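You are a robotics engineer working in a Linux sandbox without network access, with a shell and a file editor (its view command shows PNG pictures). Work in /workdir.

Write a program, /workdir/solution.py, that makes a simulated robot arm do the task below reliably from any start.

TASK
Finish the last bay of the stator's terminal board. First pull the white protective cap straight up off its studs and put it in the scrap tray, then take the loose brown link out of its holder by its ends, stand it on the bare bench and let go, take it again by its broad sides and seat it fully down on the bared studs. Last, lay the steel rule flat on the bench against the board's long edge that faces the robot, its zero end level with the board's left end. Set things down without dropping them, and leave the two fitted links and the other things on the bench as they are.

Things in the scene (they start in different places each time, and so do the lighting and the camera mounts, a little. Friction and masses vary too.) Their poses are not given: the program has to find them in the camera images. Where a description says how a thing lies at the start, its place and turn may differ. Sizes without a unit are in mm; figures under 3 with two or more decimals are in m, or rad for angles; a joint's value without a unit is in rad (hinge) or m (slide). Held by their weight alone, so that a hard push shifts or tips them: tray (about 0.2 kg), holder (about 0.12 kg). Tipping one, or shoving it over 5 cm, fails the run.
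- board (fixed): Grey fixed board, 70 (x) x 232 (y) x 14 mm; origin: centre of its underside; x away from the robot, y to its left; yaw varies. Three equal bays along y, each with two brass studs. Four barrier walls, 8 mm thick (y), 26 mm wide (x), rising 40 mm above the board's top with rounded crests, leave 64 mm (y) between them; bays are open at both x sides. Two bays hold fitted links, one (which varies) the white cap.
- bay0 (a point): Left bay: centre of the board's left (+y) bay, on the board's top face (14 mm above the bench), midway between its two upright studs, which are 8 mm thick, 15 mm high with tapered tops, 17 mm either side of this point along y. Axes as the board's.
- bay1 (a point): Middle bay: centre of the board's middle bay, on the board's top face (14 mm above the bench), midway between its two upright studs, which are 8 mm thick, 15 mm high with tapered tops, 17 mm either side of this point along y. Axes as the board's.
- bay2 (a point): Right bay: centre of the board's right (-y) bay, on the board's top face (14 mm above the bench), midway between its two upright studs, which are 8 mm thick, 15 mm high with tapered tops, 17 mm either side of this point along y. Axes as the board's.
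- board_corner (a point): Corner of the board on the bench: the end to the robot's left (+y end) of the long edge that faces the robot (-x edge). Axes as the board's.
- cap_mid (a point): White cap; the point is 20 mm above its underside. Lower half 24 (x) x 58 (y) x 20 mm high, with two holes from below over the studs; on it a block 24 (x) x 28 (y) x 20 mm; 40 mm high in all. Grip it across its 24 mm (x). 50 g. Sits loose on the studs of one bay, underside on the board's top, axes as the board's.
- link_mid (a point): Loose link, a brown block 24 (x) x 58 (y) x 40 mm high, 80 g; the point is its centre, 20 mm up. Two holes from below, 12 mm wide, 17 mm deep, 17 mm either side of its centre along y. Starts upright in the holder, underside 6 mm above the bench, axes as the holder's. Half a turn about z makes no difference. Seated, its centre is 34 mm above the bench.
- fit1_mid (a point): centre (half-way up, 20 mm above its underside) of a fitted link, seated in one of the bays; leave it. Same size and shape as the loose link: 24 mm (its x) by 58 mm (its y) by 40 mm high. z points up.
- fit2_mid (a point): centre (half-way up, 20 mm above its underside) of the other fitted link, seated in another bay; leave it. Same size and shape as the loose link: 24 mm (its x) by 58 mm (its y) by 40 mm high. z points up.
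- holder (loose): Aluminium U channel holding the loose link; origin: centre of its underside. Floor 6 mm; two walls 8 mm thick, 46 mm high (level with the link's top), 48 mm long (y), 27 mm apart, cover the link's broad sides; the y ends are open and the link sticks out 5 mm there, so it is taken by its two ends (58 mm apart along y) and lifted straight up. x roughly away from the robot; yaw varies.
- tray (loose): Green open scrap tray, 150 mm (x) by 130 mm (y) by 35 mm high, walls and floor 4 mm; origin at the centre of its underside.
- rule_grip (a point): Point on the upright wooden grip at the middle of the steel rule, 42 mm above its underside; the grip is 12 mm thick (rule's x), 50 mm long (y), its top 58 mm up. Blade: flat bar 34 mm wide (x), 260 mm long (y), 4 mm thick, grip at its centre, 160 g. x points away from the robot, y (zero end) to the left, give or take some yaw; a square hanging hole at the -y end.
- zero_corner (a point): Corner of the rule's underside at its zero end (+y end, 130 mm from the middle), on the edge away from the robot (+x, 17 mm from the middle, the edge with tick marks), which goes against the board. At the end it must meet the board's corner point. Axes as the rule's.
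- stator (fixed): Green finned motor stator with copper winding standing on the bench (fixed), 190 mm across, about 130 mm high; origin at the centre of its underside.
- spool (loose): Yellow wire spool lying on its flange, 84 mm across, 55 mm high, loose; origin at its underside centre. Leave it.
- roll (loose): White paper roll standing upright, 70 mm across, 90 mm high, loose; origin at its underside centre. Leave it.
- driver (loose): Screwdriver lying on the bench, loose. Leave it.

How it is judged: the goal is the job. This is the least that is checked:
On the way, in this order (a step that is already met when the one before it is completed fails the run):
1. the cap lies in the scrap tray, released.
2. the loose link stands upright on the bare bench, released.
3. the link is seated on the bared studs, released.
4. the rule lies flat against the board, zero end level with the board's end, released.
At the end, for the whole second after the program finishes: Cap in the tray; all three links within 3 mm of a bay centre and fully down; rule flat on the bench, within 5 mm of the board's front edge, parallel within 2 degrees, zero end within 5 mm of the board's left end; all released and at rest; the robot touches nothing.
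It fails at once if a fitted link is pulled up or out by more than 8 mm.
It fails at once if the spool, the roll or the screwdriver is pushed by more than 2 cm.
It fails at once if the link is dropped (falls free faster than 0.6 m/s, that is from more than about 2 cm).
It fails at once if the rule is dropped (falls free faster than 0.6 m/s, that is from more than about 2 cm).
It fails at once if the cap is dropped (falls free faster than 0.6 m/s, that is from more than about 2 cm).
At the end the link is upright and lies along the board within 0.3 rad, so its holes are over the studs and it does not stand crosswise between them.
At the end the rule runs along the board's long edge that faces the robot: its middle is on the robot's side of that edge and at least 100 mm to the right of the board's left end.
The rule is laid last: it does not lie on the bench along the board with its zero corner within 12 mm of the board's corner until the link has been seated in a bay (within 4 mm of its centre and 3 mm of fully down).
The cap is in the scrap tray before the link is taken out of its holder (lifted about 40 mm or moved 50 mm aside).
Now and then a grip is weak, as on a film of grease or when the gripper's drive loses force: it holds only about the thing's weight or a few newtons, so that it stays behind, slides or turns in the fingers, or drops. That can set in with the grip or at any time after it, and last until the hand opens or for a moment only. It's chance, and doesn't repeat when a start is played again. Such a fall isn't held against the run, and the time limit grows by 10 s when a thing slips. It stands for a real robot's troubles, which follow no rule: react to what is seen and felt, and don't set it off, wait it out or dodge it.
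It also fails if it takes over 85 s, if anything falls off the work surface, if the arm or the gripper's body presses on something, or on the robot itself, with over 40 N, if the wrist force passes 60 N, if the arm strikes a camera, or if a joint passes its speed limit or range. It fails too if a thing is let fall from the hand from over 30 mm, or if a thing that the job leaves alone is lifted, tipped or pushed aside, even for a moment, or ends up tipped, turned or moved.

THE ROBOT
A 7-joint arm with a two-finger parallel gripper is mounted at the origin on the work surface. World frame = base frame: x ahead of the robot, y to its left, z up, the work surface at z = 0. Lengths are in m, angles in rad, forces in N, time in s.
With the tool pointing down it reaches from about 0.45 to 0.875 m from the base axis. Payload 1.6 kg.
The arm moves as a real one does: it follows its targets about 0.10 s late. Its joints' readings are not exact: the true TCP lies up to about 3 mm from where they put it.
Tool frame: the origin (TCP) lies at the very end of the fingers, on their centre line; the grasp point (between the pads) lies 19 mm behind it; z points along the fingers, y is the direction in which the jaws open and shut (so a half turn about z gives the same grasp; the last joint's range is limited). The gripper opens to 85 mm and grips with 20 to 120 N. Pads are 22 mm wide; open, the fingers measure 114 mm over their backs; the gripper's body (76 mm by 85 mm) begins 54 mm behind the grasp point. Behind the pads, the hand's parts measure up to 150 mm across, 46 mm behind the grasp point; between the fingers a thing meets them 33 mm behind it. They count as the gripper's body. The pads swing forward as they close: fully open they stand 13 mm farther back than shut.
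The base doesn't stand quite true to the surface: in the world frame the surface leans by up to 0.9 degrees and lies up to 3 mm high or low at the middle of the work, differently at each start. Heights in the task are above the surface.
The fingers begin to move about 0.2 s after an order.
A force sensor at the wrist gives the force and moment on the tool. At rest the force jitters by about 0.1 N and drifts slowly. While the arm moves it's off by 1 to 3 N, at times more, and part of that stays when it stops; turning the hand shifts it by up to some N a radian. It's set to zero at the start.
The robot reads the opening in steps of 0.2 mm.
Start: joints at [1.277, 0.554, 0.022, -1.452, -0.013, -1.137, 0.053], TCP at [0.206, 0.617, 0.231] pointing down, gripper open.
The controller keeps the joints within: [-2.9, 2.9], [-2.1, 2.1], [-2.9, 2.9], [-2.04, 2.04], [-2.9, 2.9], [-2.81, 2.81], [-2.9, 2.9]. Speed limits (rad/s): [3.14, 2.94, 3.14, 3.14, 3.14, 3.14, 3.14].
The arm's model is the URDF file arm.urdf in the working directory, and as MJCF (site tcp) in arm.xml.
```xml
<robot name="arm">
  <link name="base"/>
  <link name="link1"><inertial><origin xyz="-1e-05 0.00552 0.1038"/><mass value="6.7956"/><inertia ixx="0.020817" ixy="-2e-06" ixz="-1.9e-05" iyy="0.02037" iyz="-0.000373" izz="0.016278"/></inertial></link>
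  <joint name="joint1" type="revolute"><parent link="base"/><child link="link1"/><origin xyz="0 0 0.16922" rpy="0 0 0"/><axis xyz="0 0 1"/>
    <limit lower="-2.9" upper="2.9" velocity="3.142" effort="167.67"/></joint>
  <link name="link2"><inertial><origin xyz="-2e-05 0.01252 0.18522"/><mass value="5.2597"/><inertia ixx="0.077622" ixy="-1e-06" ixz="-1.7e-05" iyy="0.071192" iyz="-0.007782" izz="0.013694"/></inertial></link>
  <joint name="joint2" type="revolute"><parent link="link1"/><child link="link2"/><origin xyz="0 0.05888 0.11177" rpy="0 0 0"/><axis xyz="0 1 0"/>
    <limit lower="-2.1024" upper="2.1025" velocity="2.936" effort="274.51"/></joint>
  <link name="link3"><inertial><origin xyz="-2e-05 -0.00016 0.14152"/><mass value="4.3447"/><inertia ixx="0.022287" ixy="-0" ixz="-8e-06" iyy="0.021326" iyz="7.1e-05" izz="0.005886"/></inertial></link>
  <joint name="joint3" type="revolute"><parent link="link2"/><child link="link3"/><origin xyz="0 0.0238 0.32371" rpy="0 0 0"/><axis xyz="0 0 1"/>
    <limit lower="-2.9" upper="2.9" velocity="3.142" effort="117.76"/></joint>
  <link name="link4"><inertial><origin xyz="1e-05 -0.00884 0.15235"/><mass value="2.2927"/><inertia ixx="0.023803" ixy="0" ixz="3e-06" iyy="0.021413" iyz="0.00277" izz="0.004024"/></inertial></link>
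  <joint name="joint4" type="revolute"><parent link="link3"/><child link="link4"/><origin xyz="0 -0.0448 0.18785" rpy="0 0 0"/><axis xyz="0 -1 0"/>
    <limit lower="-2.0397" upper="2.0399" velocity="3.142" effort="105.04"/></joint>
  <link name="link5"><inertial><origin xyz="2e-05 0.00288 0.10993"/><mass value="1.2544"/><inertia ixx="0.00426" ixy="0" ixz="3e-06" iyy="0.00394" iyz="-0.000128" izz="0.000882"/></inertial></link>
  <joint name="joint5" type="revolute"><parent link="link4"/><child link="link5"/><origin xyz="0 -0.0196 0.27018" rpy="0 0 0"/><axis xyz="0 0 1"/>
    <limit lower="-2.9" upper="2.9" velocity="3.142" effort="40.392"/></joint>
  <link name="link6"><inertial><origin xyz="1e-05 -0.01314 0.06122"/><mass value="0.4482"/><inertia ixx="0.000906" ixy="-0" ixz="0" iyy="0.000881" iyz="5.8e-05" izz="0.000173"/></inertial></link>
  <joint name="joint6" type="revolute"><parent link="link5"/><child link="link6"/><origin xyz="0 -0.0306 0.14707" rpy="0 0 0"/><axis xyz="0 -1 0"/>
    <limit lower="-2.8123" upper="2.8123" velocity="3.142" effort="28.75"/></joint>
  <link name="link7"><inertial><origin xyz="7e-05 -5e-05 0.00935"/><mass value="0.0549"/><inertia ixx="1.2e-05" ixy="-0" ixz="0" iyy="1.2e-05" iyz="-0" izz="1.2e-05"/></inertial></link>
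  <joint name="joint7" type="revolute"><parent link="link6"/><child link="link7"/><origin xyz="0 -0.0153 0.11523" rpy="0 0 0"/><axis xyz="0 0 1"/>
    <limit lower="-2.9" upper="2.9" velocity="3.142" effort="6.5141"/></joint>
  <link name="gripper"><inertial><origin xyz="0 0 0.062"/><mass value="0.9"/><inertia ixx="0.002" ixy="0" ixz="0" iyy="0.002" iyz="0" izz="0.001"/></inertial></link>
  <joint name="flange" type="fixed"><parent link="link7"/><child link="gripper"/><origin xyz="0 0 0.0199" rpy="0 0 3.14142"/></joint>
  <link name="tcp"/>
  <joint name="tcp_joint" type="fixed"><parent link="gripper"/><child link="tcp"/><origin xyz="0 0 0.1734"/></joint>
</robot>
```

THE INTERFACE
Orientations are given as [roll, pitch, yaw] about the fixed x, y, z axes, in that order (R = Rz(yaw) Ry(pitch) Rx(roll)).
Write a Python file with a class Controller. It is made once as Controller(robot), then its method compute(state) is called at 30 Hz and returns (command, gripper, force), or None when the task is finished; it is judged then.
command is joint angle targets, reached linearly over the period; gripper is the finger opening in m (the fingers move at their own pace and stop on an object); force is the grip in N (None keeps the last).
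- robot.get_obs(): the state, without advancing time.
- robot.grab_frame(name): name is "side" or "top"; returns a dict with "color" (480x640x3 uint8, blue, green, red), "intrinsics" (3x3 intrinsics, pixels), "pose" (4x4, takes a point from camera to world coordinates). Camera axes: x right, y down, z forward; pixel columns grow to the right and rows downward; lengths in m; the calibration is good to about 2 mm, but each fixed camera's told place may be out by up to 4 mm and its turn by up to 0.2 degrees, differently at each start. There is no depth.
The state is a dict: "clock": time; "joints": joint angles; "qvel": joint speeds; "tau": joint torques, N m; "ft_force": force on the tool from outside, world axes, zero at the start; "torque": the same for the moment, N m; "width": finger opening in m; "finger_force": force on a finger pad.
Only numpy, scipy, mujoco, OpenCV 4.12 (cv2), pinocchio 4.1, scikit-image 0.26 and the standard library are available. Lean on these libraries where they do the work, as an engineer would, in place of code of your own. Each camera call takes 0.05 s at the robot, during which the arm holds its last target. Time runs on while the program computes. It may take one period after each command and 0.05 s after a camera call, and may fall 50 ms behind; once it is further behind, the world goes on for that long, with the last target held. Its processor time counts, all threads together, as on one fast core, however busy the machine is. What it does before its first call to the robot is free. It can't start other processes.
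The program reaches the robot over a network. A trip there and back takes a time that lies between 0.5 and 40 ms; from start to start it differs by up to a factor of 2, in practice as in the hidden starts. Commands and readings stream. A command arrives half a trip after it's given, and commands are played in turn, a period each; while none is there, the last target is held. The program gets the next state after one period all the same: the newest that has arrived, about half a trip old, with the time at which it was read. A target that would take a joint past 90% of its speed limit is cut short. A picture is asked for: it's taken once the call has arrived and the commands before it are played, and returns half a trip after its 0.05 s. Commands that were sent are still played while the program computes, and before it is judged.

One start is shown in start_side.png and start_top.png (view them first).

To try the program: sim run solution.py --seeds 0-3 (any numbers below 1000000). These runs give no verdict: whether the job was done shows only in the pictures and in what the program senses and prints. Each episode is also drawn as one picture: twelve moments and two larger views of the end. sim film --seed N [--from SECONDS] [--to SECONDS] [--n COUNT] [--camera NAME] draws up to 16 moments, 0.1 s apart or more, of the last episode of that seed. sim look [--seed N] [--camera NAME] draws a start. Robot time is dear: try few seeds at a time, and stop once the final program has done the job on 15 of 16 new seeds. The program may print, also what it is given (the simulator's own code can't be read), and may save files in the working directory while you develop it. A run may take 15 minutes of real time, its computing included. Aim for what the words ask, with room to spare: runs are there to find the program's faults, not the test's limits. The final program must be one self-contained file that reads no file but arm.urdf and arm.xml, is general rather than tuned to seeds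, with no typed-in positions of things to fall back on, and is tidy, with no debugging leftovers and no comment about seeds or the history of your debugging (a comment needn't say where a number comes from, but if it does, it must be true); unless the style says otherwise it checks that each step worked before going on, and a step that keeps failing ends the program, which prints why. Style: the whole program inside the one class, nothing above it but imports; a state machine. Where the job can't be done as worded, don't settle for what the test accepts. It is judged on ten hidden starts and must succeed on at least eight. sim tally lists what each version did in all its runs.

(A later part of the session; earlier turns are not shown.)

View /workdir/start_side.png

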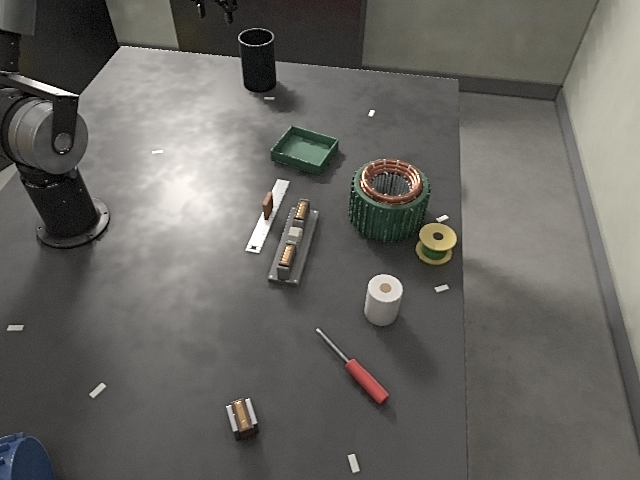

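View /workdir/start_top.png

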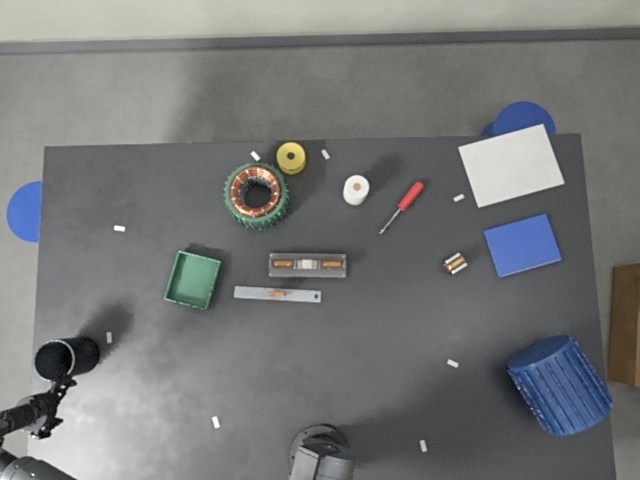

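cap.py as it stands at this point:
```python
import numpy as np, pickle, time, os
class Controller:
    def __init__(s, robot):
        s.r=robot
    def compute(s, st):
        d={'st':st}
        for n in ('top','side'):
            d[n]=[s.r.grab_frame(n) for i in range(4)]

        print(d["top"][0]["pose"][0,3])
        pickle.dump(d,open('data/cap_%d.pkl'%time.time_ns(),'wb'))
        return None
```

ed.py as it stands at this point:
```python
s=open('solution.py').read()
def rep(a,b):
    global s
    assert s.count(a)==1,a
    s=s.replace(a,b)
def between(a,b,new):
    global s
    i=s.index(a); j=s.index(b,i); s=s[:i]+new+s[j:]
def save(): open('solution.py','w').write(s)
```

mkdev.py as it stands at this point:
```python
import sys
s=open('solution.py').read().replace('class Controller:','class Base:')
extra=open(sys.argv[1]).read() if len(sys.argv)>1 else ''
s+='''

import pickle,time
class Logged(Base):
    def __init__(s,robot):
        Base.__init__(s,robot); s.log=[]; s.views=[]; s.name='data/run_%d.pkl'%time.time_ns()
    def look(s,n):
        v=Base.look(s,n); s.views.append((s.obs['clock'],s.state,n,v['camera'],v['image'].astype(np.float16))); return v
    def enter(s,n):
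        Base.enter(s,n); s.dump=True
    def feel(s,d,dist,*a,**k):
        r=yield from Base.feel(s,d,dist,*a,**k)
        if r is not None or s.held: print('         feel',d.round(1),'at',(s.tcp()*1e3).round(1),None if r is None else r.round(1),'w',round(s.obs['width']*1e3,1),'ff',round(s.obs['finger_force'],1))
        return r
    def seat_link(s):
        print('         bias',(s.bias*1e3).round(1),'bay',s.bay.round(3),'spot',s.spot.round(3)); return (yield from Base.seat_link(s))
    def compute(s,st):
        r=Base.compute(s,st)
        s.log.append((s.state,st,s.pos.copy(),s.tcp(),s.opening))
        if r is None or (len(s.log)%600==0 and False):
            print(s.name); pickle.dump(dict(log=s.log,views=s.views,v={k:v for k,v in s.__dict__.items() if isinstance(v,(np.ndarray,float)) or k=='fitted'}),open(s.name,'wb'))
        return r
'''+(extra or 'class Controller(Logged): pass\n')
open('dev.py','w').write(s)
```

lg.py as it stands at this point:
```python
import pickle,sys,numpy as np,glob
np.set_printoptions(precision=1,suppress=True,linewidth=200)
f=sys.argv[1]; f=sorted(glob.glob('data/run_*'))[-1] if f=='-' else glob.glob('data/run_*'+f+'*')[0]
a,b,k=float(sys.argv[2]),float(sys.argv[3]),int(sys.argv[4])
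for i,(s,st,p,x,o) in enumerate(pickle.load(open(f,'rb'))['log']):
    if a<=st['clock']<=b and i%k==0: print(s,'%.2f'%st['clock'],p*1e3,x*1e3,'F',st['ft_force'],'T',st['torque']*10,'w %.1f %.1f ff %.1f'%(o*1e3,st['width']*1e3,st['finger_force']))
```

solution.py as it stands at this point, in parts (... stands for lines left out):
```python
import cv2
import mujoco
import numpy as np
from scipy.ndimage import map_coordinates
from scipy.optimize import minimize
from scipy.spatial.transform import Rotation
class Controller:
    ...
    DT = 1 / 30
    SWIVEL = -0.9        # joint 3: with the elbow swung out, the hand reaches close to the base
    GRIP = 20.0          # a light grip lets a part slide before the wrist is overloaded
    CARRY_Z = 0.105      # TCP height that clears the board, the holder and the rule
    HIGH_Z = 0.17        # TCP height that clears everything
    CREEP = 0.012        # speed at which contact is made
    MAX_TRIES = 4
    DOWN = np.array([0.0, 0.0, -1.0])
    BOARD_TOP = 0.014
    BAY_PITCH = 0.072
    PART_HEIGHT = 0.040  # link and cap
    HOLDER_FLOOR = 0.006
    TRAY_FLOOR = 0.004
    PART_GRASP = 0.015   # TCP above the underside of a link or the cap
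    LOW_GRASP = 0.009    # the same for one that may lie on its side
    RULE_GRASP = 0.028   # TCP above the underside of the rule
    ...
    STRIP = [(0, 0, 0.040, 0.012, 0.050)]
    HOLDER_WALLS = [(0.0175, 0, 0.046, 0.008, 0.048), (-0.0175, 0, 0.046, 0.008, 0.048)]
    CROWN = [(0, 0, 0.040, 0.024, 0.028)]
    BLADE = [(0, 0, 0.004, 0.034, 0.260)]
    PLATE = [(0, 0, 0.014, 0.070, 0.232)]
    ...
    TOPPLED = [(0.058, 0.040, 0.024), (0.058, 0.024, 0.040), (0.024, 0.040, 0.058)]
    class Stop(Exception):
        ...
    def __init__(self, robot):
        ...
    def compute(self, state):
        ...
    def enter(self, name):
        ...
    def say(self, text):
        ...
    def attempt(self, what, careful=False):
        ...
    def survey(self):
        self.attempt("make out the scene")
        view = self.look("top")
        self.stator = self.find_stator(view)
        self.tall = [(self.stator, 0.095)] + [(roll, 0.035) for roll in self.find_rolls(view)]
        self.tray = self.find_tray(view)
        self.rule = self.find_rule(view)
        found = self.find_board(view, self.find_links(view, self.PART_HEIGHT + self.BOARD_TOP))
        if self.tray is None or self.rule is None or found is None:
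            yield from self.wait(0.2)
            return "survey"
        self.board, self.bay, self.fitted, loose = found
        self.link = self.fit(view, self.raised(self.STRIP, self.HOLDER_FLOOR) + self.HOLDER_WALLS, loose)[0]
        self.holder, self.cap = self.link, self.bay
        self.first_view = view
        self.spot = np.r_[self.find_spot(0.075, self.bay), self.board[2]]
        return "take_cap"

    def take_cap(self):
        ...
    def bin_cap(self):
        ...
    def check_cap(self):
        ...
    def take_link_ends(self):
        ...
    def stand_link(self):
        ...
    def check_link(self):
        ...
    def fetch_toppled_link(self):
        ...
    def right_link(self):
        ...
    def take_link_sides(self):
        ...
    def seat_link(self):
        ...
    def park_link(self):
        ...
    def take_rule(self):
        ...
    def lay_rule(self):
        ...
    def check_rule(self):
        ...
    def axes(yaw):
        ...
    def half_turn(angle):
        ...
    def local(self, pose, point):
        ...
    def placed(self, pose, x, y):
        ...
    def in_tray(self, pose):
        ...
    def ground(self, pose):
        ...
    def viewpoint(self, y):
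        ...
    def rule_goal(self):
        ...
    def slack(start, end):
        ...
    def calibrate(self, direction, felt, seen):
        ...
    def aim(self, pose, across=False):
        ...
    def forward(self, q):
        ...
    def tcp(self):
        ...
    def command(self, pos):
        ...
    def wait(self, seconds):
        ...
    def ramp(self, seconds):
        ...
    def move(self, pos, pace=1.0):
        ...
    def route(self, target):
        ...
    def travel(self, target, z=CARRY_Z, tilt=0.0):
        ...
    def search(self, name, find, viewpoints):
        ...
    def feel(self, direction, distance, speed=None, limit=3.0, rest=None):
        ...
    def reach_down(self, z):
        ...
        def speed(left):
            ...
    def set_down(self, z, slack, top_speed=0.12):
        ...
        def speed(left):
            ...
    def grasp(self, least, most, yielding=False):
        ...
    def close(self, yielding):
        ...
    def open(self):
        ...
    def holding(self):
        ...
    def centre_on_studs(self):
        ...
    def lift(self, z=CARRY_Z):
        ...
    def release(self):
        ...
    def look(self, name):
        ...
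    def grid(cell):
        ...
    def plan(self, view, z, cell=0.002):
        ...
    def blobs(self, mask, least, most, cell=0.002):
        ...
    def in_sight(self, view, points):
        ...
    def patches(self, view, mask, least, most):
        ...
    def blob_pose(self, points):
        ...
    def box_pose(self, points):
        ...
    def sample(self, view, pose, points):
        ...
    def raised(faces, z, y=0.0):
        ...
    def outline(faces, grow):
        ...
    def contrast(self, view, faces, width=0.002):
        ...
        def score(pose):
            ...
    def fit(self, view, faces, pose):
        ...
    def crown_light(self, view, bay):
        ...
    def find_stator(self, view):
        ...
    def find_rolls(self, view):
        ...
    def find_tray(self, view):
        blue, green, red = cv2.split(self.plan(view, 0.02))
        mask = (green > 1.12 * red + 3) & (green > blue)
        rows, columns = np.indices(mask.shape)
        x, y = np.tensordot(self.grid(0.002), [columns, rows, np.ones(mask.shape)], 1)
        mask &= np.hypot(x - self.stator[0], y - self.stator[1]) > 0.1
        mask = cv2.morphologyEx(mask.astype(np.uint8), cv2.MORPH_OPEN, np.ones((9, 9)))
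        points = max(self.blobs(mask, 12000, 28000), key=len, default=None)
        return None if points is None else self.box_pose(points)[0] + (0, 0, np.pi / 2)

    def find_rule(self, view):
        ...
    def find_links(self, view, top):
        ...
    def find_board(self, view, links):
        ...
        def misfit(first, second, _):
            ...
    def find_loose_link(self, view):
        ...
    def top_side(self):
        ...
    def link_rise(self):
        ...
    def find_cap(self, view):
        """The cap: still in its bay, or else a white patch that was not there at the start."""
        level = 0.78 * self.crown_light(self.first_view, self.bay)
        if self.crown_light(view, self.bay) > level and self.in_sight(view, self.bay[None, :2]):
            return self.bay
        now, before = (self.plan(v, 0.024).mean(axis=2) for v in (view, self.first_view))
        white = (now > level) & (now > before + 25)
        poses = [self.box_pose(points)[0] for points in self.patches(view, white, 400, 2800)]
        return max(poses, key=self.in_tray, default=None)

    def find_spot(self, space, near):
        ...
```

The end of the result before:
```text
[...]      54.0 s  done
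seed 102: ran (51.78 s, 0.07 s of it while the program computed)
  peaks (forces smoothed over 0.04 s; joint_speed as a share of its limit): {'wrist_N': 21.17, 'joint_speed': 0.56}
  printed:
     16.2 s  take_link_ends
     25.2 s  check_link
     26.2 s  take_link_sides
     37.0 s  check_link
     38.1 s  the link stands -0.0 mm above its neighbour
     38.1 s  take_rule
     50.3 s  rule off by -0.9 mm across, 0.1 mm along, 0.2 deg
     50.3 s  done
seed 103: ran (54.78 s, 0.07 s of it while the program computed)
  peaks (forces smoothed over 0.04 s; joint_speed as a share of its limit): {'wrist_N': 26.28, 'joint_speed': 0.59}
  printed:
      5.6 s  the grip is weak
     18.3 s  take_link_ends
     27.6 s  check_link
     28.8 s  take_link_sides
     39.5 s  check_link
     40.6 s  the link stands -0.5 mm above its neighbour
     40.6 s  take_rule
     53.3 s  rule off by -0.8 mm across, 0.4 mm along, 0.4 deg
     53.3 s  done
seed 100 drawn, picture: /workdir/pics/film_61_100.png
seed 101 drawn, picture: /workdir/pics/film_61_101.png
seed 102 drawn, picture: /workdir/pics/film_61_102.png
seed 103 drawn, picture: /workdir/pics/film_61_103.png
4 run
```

```bash
cd /workdir; cat > ends.py <<'E'
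import sys,glob,cv2,numpy as np,os
rows=[]
for s in sys.argv[1:]:
    im=cv2.imread(max(glob.glob(f'pics/film_*_{s}.png'),key=os.path.getmtime)); e=im[675:]
    rows.append(np.hstack([cv2.resize(e[120:340,110:450],None,fx=2.2,fy=2.2,interpolation=cv2.INTER_CUBIC),cv2.resize(e[70:440,770:1060],(380,484),interpolation=cv2.INTER_CUBIC)]))
cv2.imwrite('/tmp/a.png',np.vstack([np.hstack(rows[i:i+2]) for i in range(0,len(rows),2)]))
E
python ends.py 100 101 102 103
```

View /tmp/a.png

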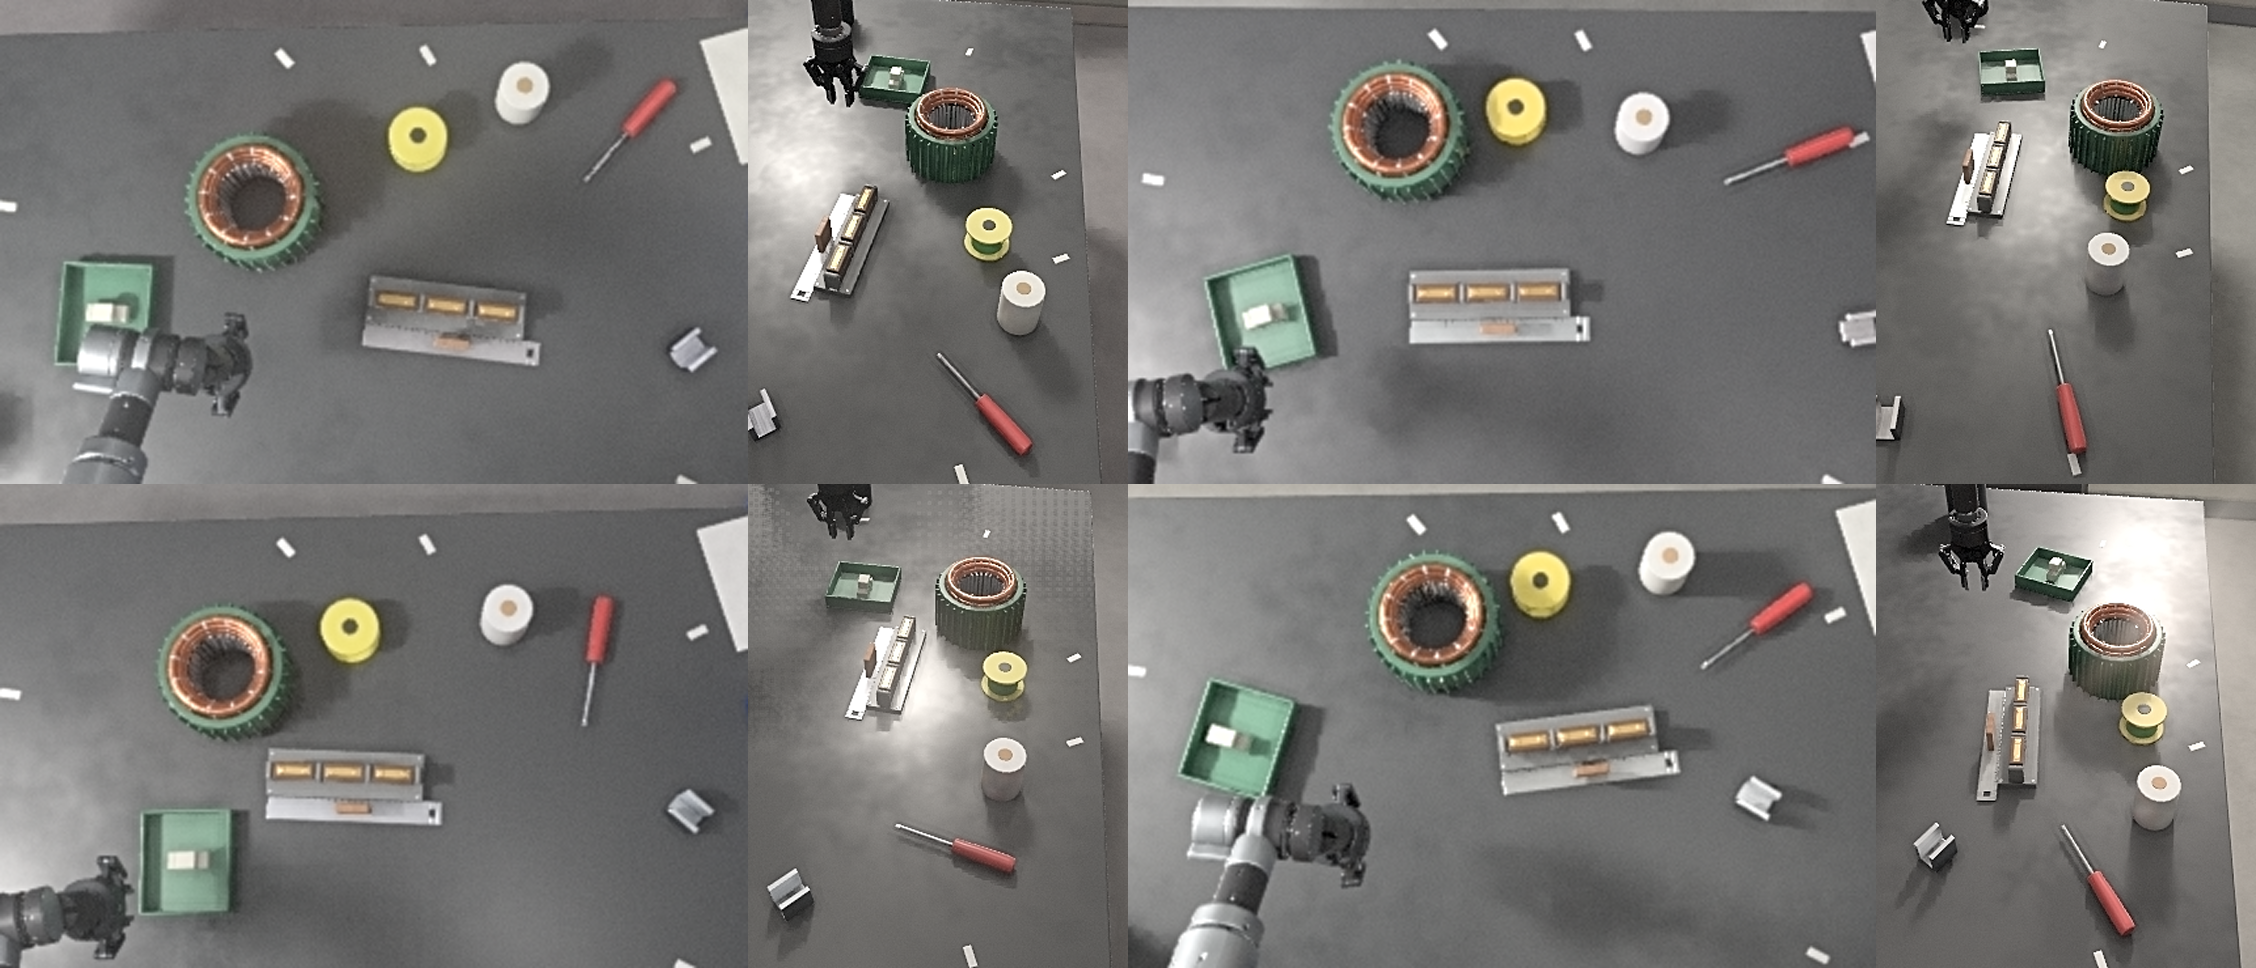

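```bash
cd /workdir; sim run solution.py --seeds 104-107 | tee /tmp/r2.txt | grep -v -E "s  (take_cap|bin_cap|check_cap|stand_link|seat_link|lay_rule|check_rule)$|printed|drawn"; sim run solution.py --seeds 108-111 | tee /tmp/r3.txt | grep -v -E "s  (take_cap|bin_cap|check_cap|stand_link|seat_link|lay_rule|check_rule)$|printed|drawn"; python ends.py 104 105 106 107 108 109 110 111
```

View /tmp/a.png

```text
seed 104: ran (53.52 s, 0.07 s of it while the program computed)
  peaks (forces smoothed over 0.04 s; joint_speed as a share of its limit): {'wrist_N': 20.07, 'joint_speed': 0.6}
     16.5 s  take_link_ends
     26.6 s  check_link
     27.6 s  take_link_sides
     38.4 s  check_link
     39.5 s  the link stands 0.5 mm above its neighbour
     39.5 s  take_rule
     52.0 s  rule off by -1.0 mm across, -0.2 mm along, 0.1 deg
     52.0 s  done
seed 105: ran (55.56 s, 0.07 s of it while the program computed)
  peaks (forces smoothed over 0.04 s; joint_speed as a share of its limit): {'wrist_N': 20.34, 'joint_speed': 0.61}
     17.8 s  take_link_ends
     27.8 s  check_link
     28.9 s  take_link_sides
     39.6 s  check_link
     40.8 s  the link stands -0.5 mm above its neighbour
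     40.8 s  take_rule
     54.1 s  rule off by -1.1 mm across, 0.6 mm along, 0.0 deg
     54.1 s  done
seed 106: ran (52.98 s, 0.07 s of it while the program computed)
  peaks (forces smoothed over 0.04 s; joint_speed as a share of its limit): {'wrist_N': 15.27, 'joint_speed': 0.61}
     16.9 s  take_link_ends
     26.1 s  check_link
     27.1 s  take_link_sides
     37.5 s  check_link
     38.8 s  the link stands 1.0 mm above its neighbour
     38.8 s  take_rule
     51.5 s  rule off by -0.6 mm across, 1.2 mm along, 0.0 deg
     51.5 s  done
seed 107: ran (69.15 s, 0.07 s of it while the program computed)
  peaks (forces smoothed over 0.04 s; joint_speed as a share of its limit): {'wrist_N': 20.41, 'joint_speed': 0.59}
      9.1 s  the thing has slipped out of the fingers
     31.4 s  take_link_ends
     41.7 s  check_link
     42.7 s  take_link_sides
     53.2 s  check_link
     54.4 s  the link stands -0.5 mm above its neighbour
     54.4 s  take_rule
     67.7 s  rule off by -0.4 mm across, 0.2 mm along, 0.2 deg
     67.7 s  done
4 run
seed 108: ran (53.2 s, 0.07 s of it while the program computed)
  peaks (forces smoothed over 0.04 s; joint_speed as a share of its limit): {'wrist_N': 22.45, 'joint_speed': 0.59}
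     17.0 s  take_link_ends
     26.1 s  check_link
     27.3 s  take_link_sides
     38.4 s  check_link
     39.5 s  the link stands -0.5 mm above its neighbour
     39.5 s  take_rule
     51.7 s  rule off by -0.8 mm across, -0.8 mm along, 0.1 deg
     51.7 s  done
seed 109: ran (55.44 s, 0.07 s of it while the program computed)
  peaks (forces smoothed over 0.04 s; joint_speed as a share of its limit): {'wrist_N': 23.66, 'joint_speed': 0.59}
     16.5 s  take_link_ends
     27.3 s  check_link
     28.5 s  take_link_sides
     39.4 s  check_link
     40.5 s  the link stands -0.0 mm above its neighbour
     40.5 s  take_rule
     54.0 s  rule off by -0.7 mm across, 1.2 mm along, 0.0 deg
     54.0 s  done
seed 110: ran (2.65 s)
  peaks (forces smoothed over 0.04 s; joint_speed as a share of its limit): {'wrist_N': 0.02, 'joint_speed': 0.0}
      0.3 s  survey
      0.7 s  survey
      1.0 s  survey
      1.3 s  survey
    Stopped in survey: could not make out the scene in 4 tries
seed 111: ran (57.5 s, 0.05 s of it while the program computed)
  peaks (forces smoothed over 0.04 s; joint_speed as a share of its limit): {'wrist_N': 25.09, 'joint_speed': 0.61}
     19.0 s  take_link_ends
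     29.3 s  check_link
     30.4 s  take_link_sides
     41.2 s  check_link
     42.2 s  the link stands -1.5 mm above its neighbour
     42.2 s  take_rule
     56.0 s  rule off by -1.0 mm across, 0.7 mm along, 0.2 deg
     56.0 s  done
4 run
```

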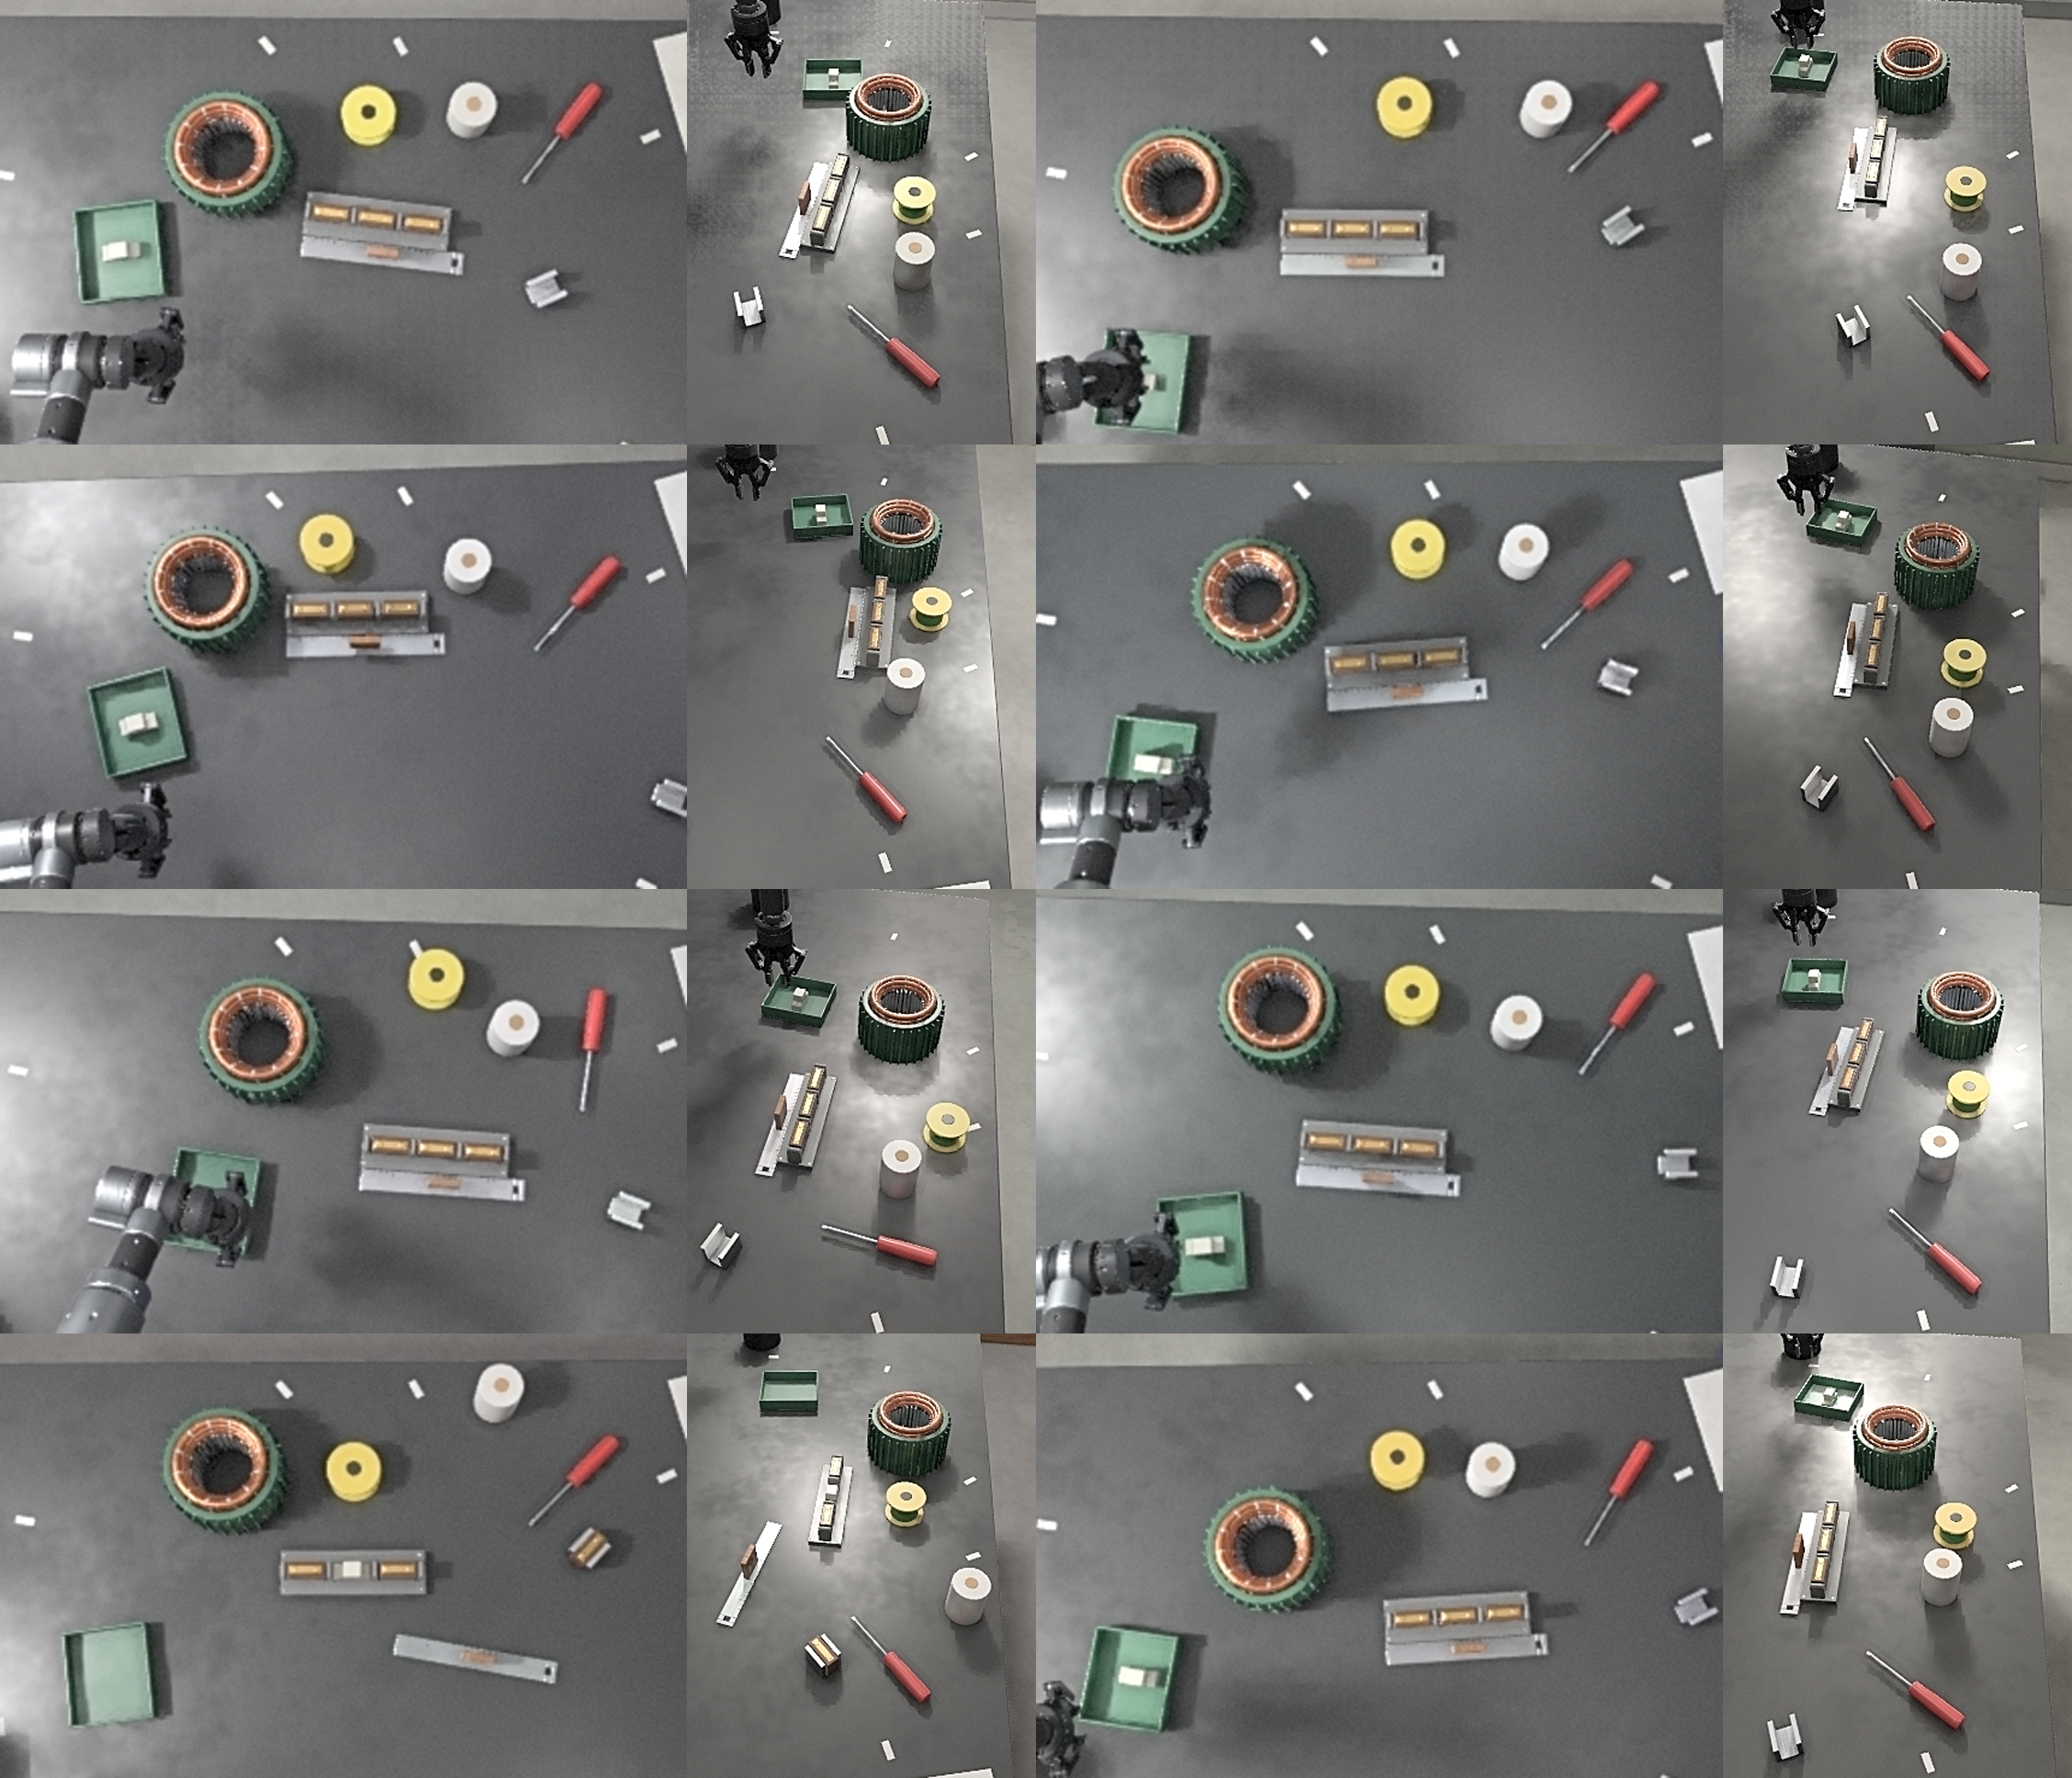

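```bash
cd /workdir; sim run cap.py --seeds 110 >/dev/null; mv data/cap_*.pkl data/s110.pkl; cat > marg.py <<'E'
import pickle,cv2,numpy as np,glob
from solution import Controller
np.set_printoptions(precision=3,suppress=True,linewidth=220)
class R:
    def __init__(s,d): s.d=d; s.k=0
    def grab_frame(s,n): s.k+=1; return s.d[n][s.k%4]
for i in list(range(36))+[110]:
    d=pickle.load(open(f'data/s{i}.pkl','rb')); c=Controller(R(d)); c.obs=d['st']
    v=c.look('top'); c.stator=c.find_stator(v); rule=c.find_rule(v); tray=c.find_tray(v)
    blue, green, red = cv2.split(c.plan(v,.054))
    brass = (red - blue > 40) & (red > 135) & (green - blue > 0.45 * (red - blue)); out=[]
    for p in c.blobs(brass,120,1600):
        r=c.blob_pose(p)
        if np.linalg.norm(r[:2]-c.stator)>.1: out.append((len(p)*4,round(1e3*np.ptp(p@c.axes(r[2])[1])),round(c.fit(v,c.raised(c.STRIP,.014),r)[1])))
    blue, green, red = cv2.split(c.plan(v,.05))
    g=[len(p)*4 for p in c.blobs((red - blue > 28) & (red > 125),50,2500) if rule is not None and np.linalg.norm(p.mean(0)-rule[:2])<.02]
    print(i,tray is not None,rule is not None and round(c.fit(v,c.BLADE,rule)[1]),g,out)
E
OMP_NUM_THREADS=1 python marg.py
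```

```text
0 True 58 [704] [(352, 20, 17), (764, 52, 52), (904, 55, 55), (880, 53, 58)]
1 True 64 [676] [(184, 18, -4), (996, 53, 53), (712, 49, 41), (988, 53, 54)]
2 True 55 [816] [(316, 20, -3), (1004, 55, 55), (880, 53, 55), (760, 52, 55)]
3 True 56 [568] [(168, 14, 35), (844, 52, 42), (784, 52, 48), (656, 51, 41)]
4 True 57 [616] [(148, 12, -5), (756, 53, 43), (708, 51, 45), (632, 53, 46)]
5 True 50 [712] [(460, 23, 6), (976, 53, 50), (936, 54, 57), (796, 54, 57)]
6 True 61 [640] [(336, 18, 18), (672, 48, 34), (708, 50, 44), (736, 52, 54)]
7 True 61 [600] [(204, 15, -5), (732, 53, 48), (988, 55, 56), (868, 55, 51)]
8 True 63 [504] [(280, 18, 8), (808, 54, 43), (876, 54, 53), (756, 55, 43)]
9 True 61 [688] [(296, 18, -3), (736, 54, 44), (852, 52, 42), (896, 53, 45)]
10 True 56 [580] [(272, 18, -4), (880, 54, 52), (832, 53, 53), (764, 54, 56)]
11 True 66 [708] [(392, 22, 11), (700, 54, 46), (800, 53, 48), (772, 53, 52)]
12 True 68 [656] [(352, 21, 20), (1020, 54, 50), (972, 55, 48), (828, 52, 54)]
13 True 66 [644] [(344, 20, 10), (888, 53, 56), (860, 54, 52), (696, 51, 51)]
14 True 57 [616] [(228, 16, 22), (864, 54, 47), (960, 55, 56), (688, 53, 50)]
15 True 63 [572] [(212, 16, 7), (1072, 55, 56), (944, 53, 55), (680, 50, 47)]
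16 True 59 [776] [(412, 21, 16), (920, 52, 62), (904, 54, 53), (796, 54, 58)]
17 True 48 [576] [(184, 14, -4), (888, 52, 47), (904, 52, 45), (740, 52, 53)]
18 True 58 [664] [(972, 55, 56), (948, 55, 55), (736, 52, 51)]
19 True 62 [736] [(240, 17, 3), (824, 53, 54), (812, 54, 56), (656, 50, 51)]
20 True 67 [528] [(264, 18, 10), (776, 52, 49), (848, 54, 55), (668, 52, 40)]
21 True 62 [628] [(228, 16, 22), (872, 53, 54), (824, 53, 44), (656, 52, 51)]
22 True 65 [636] [(268, 18, 12), (888, 53, 56), (900, 52, 52), (828, 53, 57)]
23 True 65 [560] [(340, 20, -5), (584, 51, 39), (820, 54, 47), (828, 53, 43)]
24 True 74 [756] [(412, 23, 21), (560, 49, 39), (844, 54, 43), (824, 52, 50)]
25 True 50 [572] [(356, 21, 9), (852, 52, 45), (800, 52, 50), (748, 54, 48)]
26 True 55 [624] [(252, 17, -4), (796, 51, 44), (848, 53, 48), (584, 50, 39)]
27 True 72 [696] [(1076, 54, 50), (904, 53, 58), (844, 54, 60)]
28 True 68 [784] [(356, 21, 20), (944, 53, 42), (724, 53, 42), (884, 53, 41)]
29 True 65 [636] [(344, 20, 39), (892, 54, 51), (852, 54, 45), (804, 56, 53)]
30 True 67 [796] [(232, 16, 16), (760, 52, 40), (832, 52, 44), (712, 53, 50)]
31 True 71 [636] [(208, 17, -4), (848, 52, 48), (800, 52, 46), (692, 50, 49)]
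32 True 70 [808] [(324, 19, -3), (964, 54, 59), (796, 52, 47), (664, 50, 45)]
33 True 57 [800] [(344, 20, 10), (840, 52, 53), (784, 52, 54), (748, 52, 54)]
34 True 53 [600] [(296, 19, -3), (812, 52, 49), (788, 50, 45), (728, 52, 52)]
35 True 57 [632] [(320, 18, 10), (788, 53, 43), (796, 53, 44), (648, 51, 43)]
110 False 59 [620] [(328, 20, -3), (672, 51, 43), (856, 52, 59), (828, 52, 55)]
```

```bash
cd /workdir; python - <<'E'
from ed import *
between("        blue, green, red = cv2.split(self.plan(view, 0.02))","        rows, columns = np.indices(mask",'''        greenness = self.plan(view, 0.02) @ np.float32([-0.3, 1, -0.7])
        mask = cv2.blur(greenness, (3, 3)) > 8
''')
rep("""        mask = cv2.morphologyEx(mask.astype(np.uint8), cv2.MORPH_OPEN, np.ones((9, 9)))
""","""        mask = cv2.morphologyEx(mask.astype(np.uint8), cv2.MORPH_OPEN, np.ones((15, 15)))
""")
rep("""        now, before = (self.plan(v, 0.024).mean(axis=2) for v in (view, self.first_view))
        white = (now > level) & (now > before + 25)
""","""        now, before = (self.plan(v, 0.024) for v in (view, self.first_view))
        white = (now.mean(axis=2) > level) & (now[..., 2] > before[..., 2] + 25)
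""")
rep('''        if self.tray is None or self.rule is None or found is None:
''','''        missing = [name for name, thing in (("tray", self.tray), ("rule", self.rule), ("board and links", found))
                   if thing is None]
        if missing:
            self.say("not found: " + ", ".join(missing))
''')
save()
E
cat > tr.py <<'E'
import pickle,cv2,numpy as np,glob
from solution import Controller
np.set_printoptions(precision=0,suppress=True,linewidth=220)
class R:
    def __init__(s,d): s.d=d; s.k=0
    def grab_frame(s,n): s.k+=1; return s.d[n][s.k%4]
for i in list(range(36))+[110]:
    d=pickle.load(open(f'data/s{i}.pkl','rb')); c=Controller(R(d)); c.obs=d['st']
    v=c.look('top'); c.stator=c.find_stator(v); t=c.find_tray(v)
    P=c.plan(v,.02); G=cv2.blur(P@np.float32([-.3,1,-.7]),(3,3)); r,cc=np.indices(G.shape); xy=np.dstack([.96-r*.002,.62-cc*.002])
    L=np.abs((xy-t[:2])@c.axes(t[2]).T); ins=(L<(.06,.05)).all(2); ring=(L<(.12,.11)).all(2)&~(L<(.09,.08)).all(2)&(np.linalg.norm(xy-c.stator,axis=2)>.13)
    m=(G>8)&(L<(.1,.09)).all(2)&(np.linalg.norm(xy-c.stator,axis=2)>.1)
    blue,green,red=cv2.split(c.plan(v,.125)); cop=cv2.morphologyEx(((red - blue > 35) & (red - green > 22) & (green - blue > 8)).astype(np.uint8),cv2.MORPH_CLOSE,np.ones((5,5)))
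    print(i,'in',np.percentile(G[ins],[2,50]),'out',np.percentile(G[ring],[50,99]),'area',m.sum()*4,'floor',np.percentile(P[ins],90,axis=0),'yaw',round(np.degrees(c.half_turn(t[2]))),'copper',sorted(len(p)*4 for p in c.blobs(cop,1000,40000)))
E
OMP_NUM_THREADS=1 python tr.py
```

```text
0 in [15. 26.] out [-0.  1.] area 22708 floor [155. 174. 146.] yaw 6 copper [9816]
1 in [21. 32.] out [-0.  1.] area 23272 floor [125. 147. 110.] yaw 16 copper [9332]
2 in [16. 32.] out [-0.  1.] area 22564 floor [132. 154. 117.] yaw -13 copper [1044, 4148, 9304]
3 in [19. 31.] out [-0.  1.] area 22488 floor [141. 162. 126.] yaw -16 copper [4872, 9296]
4 in [17. 29.] out [-0.  1.] area 22704 floor [149. 170. 138.] yaw -5 copper [3448, 8680]
5 in [21. 36.] out [-0.  1.] area 23504 floor [152. 177. 136.] yaw 13 copper [4684, 8876]
6 in [20. 31.] out [-0.  1.] area 22828 floor [133. 153. 114.] yaw -13 copper [1716, 9628]
7 in [15. 25.] out [-0.  1.] area 22396 floor [158. 175. 147.] yaw 0 copper [8844]
8 in [15. 29.] out [-0.  1.] area 22068 floor [149. 168. 136.] yaw 3 copper [8724]
9 in [19. 34.] out [-0.  1.] area 22528 floor [133. 154. 113.] yaw 14 copper [5000, 9160]
10 in [14. 28.] out [0. 2.] area 22620 floor [144. 162. 130.] yaw 6 copper [9184]
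11 in [15. 28.] out [-0.  1.] area 22056 floor [143. 160. 128.] yaw -13 copper [9308]
12 in [20. 33.] out [-0.  1.] area 22584 floor [134. 157. 117.] yaw -3 copper [1040, 1056, 9688]
13 in [20. 37.] out [0. 2.] area 23408 floor [137. 162. 121.] yaw -13 copper [2832, 9856]
14 in [15. 26.] out [-0.  0.] area 21888 floor [132. 150. 122.] yaw -16 copper [3824, 9400]
15 in [18. 29.] out [0. 1.] area 22676 floor [134. 152. 117.] yaw 10 copper [8984]
16 in [21. 34.] out [-0.  1.] area 22760 floor [133. 157. 119.] yaw 6 copper [9704]
17 in [14. 26.] out [0. 2.] area 22508 floor [150. 166. 137.] yaw -5 copper [2716, 8484]
18 in [21. 35.] out [-0.  1.] area 23172 floor [141. 164. 124.] yaw 4 copper [9000]
19 in [13. 24.] out [-1.  1.] area 21884 floor [164. 179. 152.] yaw -4 copper [4952, 8808]
20 in [14. 26.] out [-0.  1.] area 22084 floor [160. 177. 148.] yaw 14 copper [3312, 9984]
21 in [15. 30.] out [0. 2.] area 22552 floor [155. 176. 143.] yaw -2 copper [4840, 9728]
22 in [23. 35.] out [-0.  1.] area 23508 floor [136. 162. 120.] yaw 1 copper [1060, 1076, 4000, 8928]
23 in [18. 29.] out [-1.  1.] area 22184 floor [162. 180. 148.] yaw 4 copper [3340, 9724]
24 in [13. 26.] out [-1.  1.] area 21992 floor [162. 178. 150.] yaw 0 copper [2932, 9612]
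25 in [19. 33.] out [1. 2.] area 23008 floor [131. 154. 117.] yaw -7 copper [4904, 8948]
26 in [16. 28.] out [-0.  1.] area 22340 floor [156. 175. 143.] yaw -8 copper [9444]
27 in [20. 35.] out [-0.  1.] area 23032 floor [161. 185. 144.] yaw 17 copper [1016, 1028, 9664]
28 in [20. 38.] out [-0.  1.] area 23308 floor [142. 165. 121.] yaw 17 copper [4916, 8888]
29 in [15. 26.] out [-1.  0.] area 21752 floor [152. 170. 142.] yaw -8 copper [8960]
30 in [19. 33.] out [0. 2.] area 22764 floor [130. 150. 111.] yaw -9 copper [9080]
31 in [17. 31.] out [-1.  0.] area 22452 floor [148. 168. 132.] yaw 6 copper [1016, 1016, 5052, 9076]
32 in [18. 28.] out [-1.  0.] area 22544 floor [155. 173. 142.] yaw -11 copper [2976, 9720]
33 in [12. 22.] out [-1.  0.] area 21700 floor [165. 179. 157.] yaw 10 copper [8928]
34 in [13. 26.] out [1. 2.] area 22028 floor [151. 168. 138.] yaw 3 copper [2944, 9024]
35 in [12. 26.] out [0. 2.] area 22312 floor [152. 167. 137.] yaw -10 copper [9396]
110 in [12. 20.] out [-0.  1.] area 21716 floor [181. 196. 175.] yaw 7 copper [3184, 9632]
```

```bash
cd /workdir; sed -i 's/cv2.blur(greenness, (3, 3)) > 8/cv2.blur(greenness, (3, 3)) > 6/; s/self.blobs(mask, 12000, 28000)/self.blobs(mask, 12000, 32000)/' solution.py; OMP_NUM_THREADS=1 python offline.py | grep -c board
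cat > t.py <<'E'
class Controller(Logged):
    def bin_cap(s):
        yield
        return 'done'
E
python mkdev.py t.py; sim run dev.py --seeds 101; python lg.py - 4.9 6.2 1 | cut -c1-15,58-
```

```text
36
seed 101: ran (11.67 s, 0.05 s of it while the program computed)
  peaks (forces smoothed over 0.04 s; joint_speed as a share of its limit): {'wrist_N': 7.88, 'joint_speed': 0.26}
  printed:
      0.0 s  take_cap
      5.5 s  the grip is weak
             feel [1. 0. 0.] at [515.4  23.2  33.5] [-4.2 -1.1 -0. ] w 23.6 ff 19.8
             feel [-1. -0. -0.] at [511.   23.1  33.7] [ 3.8 -1.3 -0.9] w 23.6 ff 20.0
     10.3 s  bin_cap
     10.3 s  done
    data/run_1799224469037703648.pkl
seed 101 drawn, picture: /workdir/pics/film_71_101.png
1 run
take_cap 4.92 [ 1.5 -2.3  0.1] T [0.4 0.3 1.2] w 27.0 34.3 ff 0.0
take_cap 4.95 [ 1.6 -2.2  0.1] T [0.5 0.4 1.1] w 26.0 33.3 ff 0.0
take_cap 4.98 [ 1.4 -2.2  0. ] T [0.5 0.4 1. ] w 25.0 32.3 ff 0.0
take_cap 5.02 [ 1.4 -2.4  0. ] T [0.5 0.4 1. ] w 24.0 31.3 ff 0.0
take_cap 5.05 [ 1.6 -2.4  0.1] T [0.5 0.3 1. ] w 23.0 30.4 ff 0.0
take_cap 5.08 [ 1.3 -2.4 -0.1] T [0.5 0.4 1.1] w 22.0 29.4 ff 0.0
take_cap 5.12 [ 1.4 -2.4  0.1] T [0.2 0.5 1.1] w 21.0 28.4 ff 0.0
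take_cap 5.15 [ 1.4 -2.4  0.1] T [0.5 0.3 1.1] w 20.0 27.4 ff 0.0
take_cap 5.18 [ 1.3 -2.4  0.1] T [0.5 0.5 1.1] w 19.0 26.4 ff 0.0
take_cap 5.22 [-0.8 -2.4  2.4] T [0.5 4.9 1. ] w 18.0 25.3 ff 1.3
take_cap 5.25 [-3.6 -2.8  4.6] T [0.  9.4 0.9] w 17.0 24.5 ff 2.2
take_cap 5.28 [-1.7 -1.9  7.7] T [2.  6.3 1. ] w 16.0 23.6 ff 19.7
take_cap 5.32 [-1.4 -0.6  6.8] T [3.8 5.5 1.1] w 15.0 23.6 ff 19.8
take_cap 5.35 [-1.4 -1.   7. ] T [3.2 5.7 1. ] w 14.0 23.6 ff 19.9
take_cap 5.38 [-1.3 -0.8  7.3] T [3.2 5.8 1.1] w 13.0 23.6 ff 19.9
take_cap 5.42 [-0.6 -0.8  7.6] T [3.6 3.9 1.2] w 12.0 23.6 ff 19.9
take_cap 5.45 [-0.1 -1.2  5.6] T [2.8 2.9 1.1] w 0.0 23.6 ff 19.7
take_cap 5.48 [ 1.1 -2.4 -0.1] T [0.7 1.3 1.2] w 0.0 23.6 ff 19.6
take_cap 5.52 [ 1.2 -2.5 -0.6] T [0.6 1.1 1.1] w 0.0 23.6 ff 19.6
take_cap 5.55 [ 1.5 -2.8 -0.6] T [0.5 0.6 1. ] w 41.8 23.8 ff 6.7
take_cap 5.58 [ 1.4 -2.5 -0.3] T [0.7 0.6 1.1] w 41.8 24.0 ff 3.1
take_cap 5.62 [ 1.5 -2.5 -0.3] T [0.5 0.6 1.1] w 41.8 24.0 ff 2.5
take_cap 5.65 [ 1.5 -2.4 -0.2] T [0.6 0.7 1.1] w 41.8 24.0 ff 2.3
take_cap 5.68 [ 1.3 -2.3 -0.3] T [0.3 1.  1.1] w 41.8 24.0 ff 2.2
take_cap 5.72 [ 1.3 -2.2 -0.1] T [0.5 1.  1.1] w 41.8 24.0 ff 2.2
take_cap 5.75 [ 1.2 -2.3 -0.3] T [0.6 1.1 1.1] w 41.8 24.0 ff 2.2
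take_cap 5.78 [ 1.5 -2.5  0.2] T [0.4 0.3 1.1] w 41.8 25.2 ff 0.0
take_cap 5.82 [ 1.5 -2.4  0.1] T [0.4 0.5 1.2] w 41.8 29.8 ff 0.0
take_cap 5.85 [ 1.7 -2.4  0.2] T [0.4 0.1 1.1] w 41.8 34.7 ff 0.0
take_cap 5.88 [ 1.7 -2.5  0.2] T [0.5 0.2 1.1] w 40.8 39.8 ff 0.0
take_cap 5.92 [ 1.5 -2.3  0.1] T [0.4 0.3 0.9] w 39.8 41.7 ff 0.0
take_cap 5.95 [ 1.2 -2.5  0.1] T [0.4 0.4 1.1] w 38.8 41.8 ff 0.0
take_cap 5.98 [ 1.6 -2.6  0.1] T [0.4 0.3 1.1] w 37.8 41.8 ff 0.0
take_cap 6.02 [ 1.4 -2.4  0. ] T [0.4 0.3 0.9] w 36.8 41.8 ff 0.0
take_cap 6.05 [ 1.4 -2.4  0.1] T [0.6 0.3 1. ] w 35.8 41.8 ff 0.0
take_cap 6.08 [ 1.5 -2.4  0.1] T [0.4 0.2 1. ] w 34.8 41.8 ff 0.0
take_cap 6.12 [ 1.5 -2.5 -0.1] T [0.6 0.4 1.1] w 33.8 41.1 ff 0.0
take_cap 6.15 [ 1.5 -2.4  0.2] T [0.5 0.3 1. ] w 32.8 40.1 ff 0.0
take_cap 6.18 [ 1.5 -2.2  0.1] T [0.6 0.2 1. ] w 31.8 39.1 ff 0.0
```

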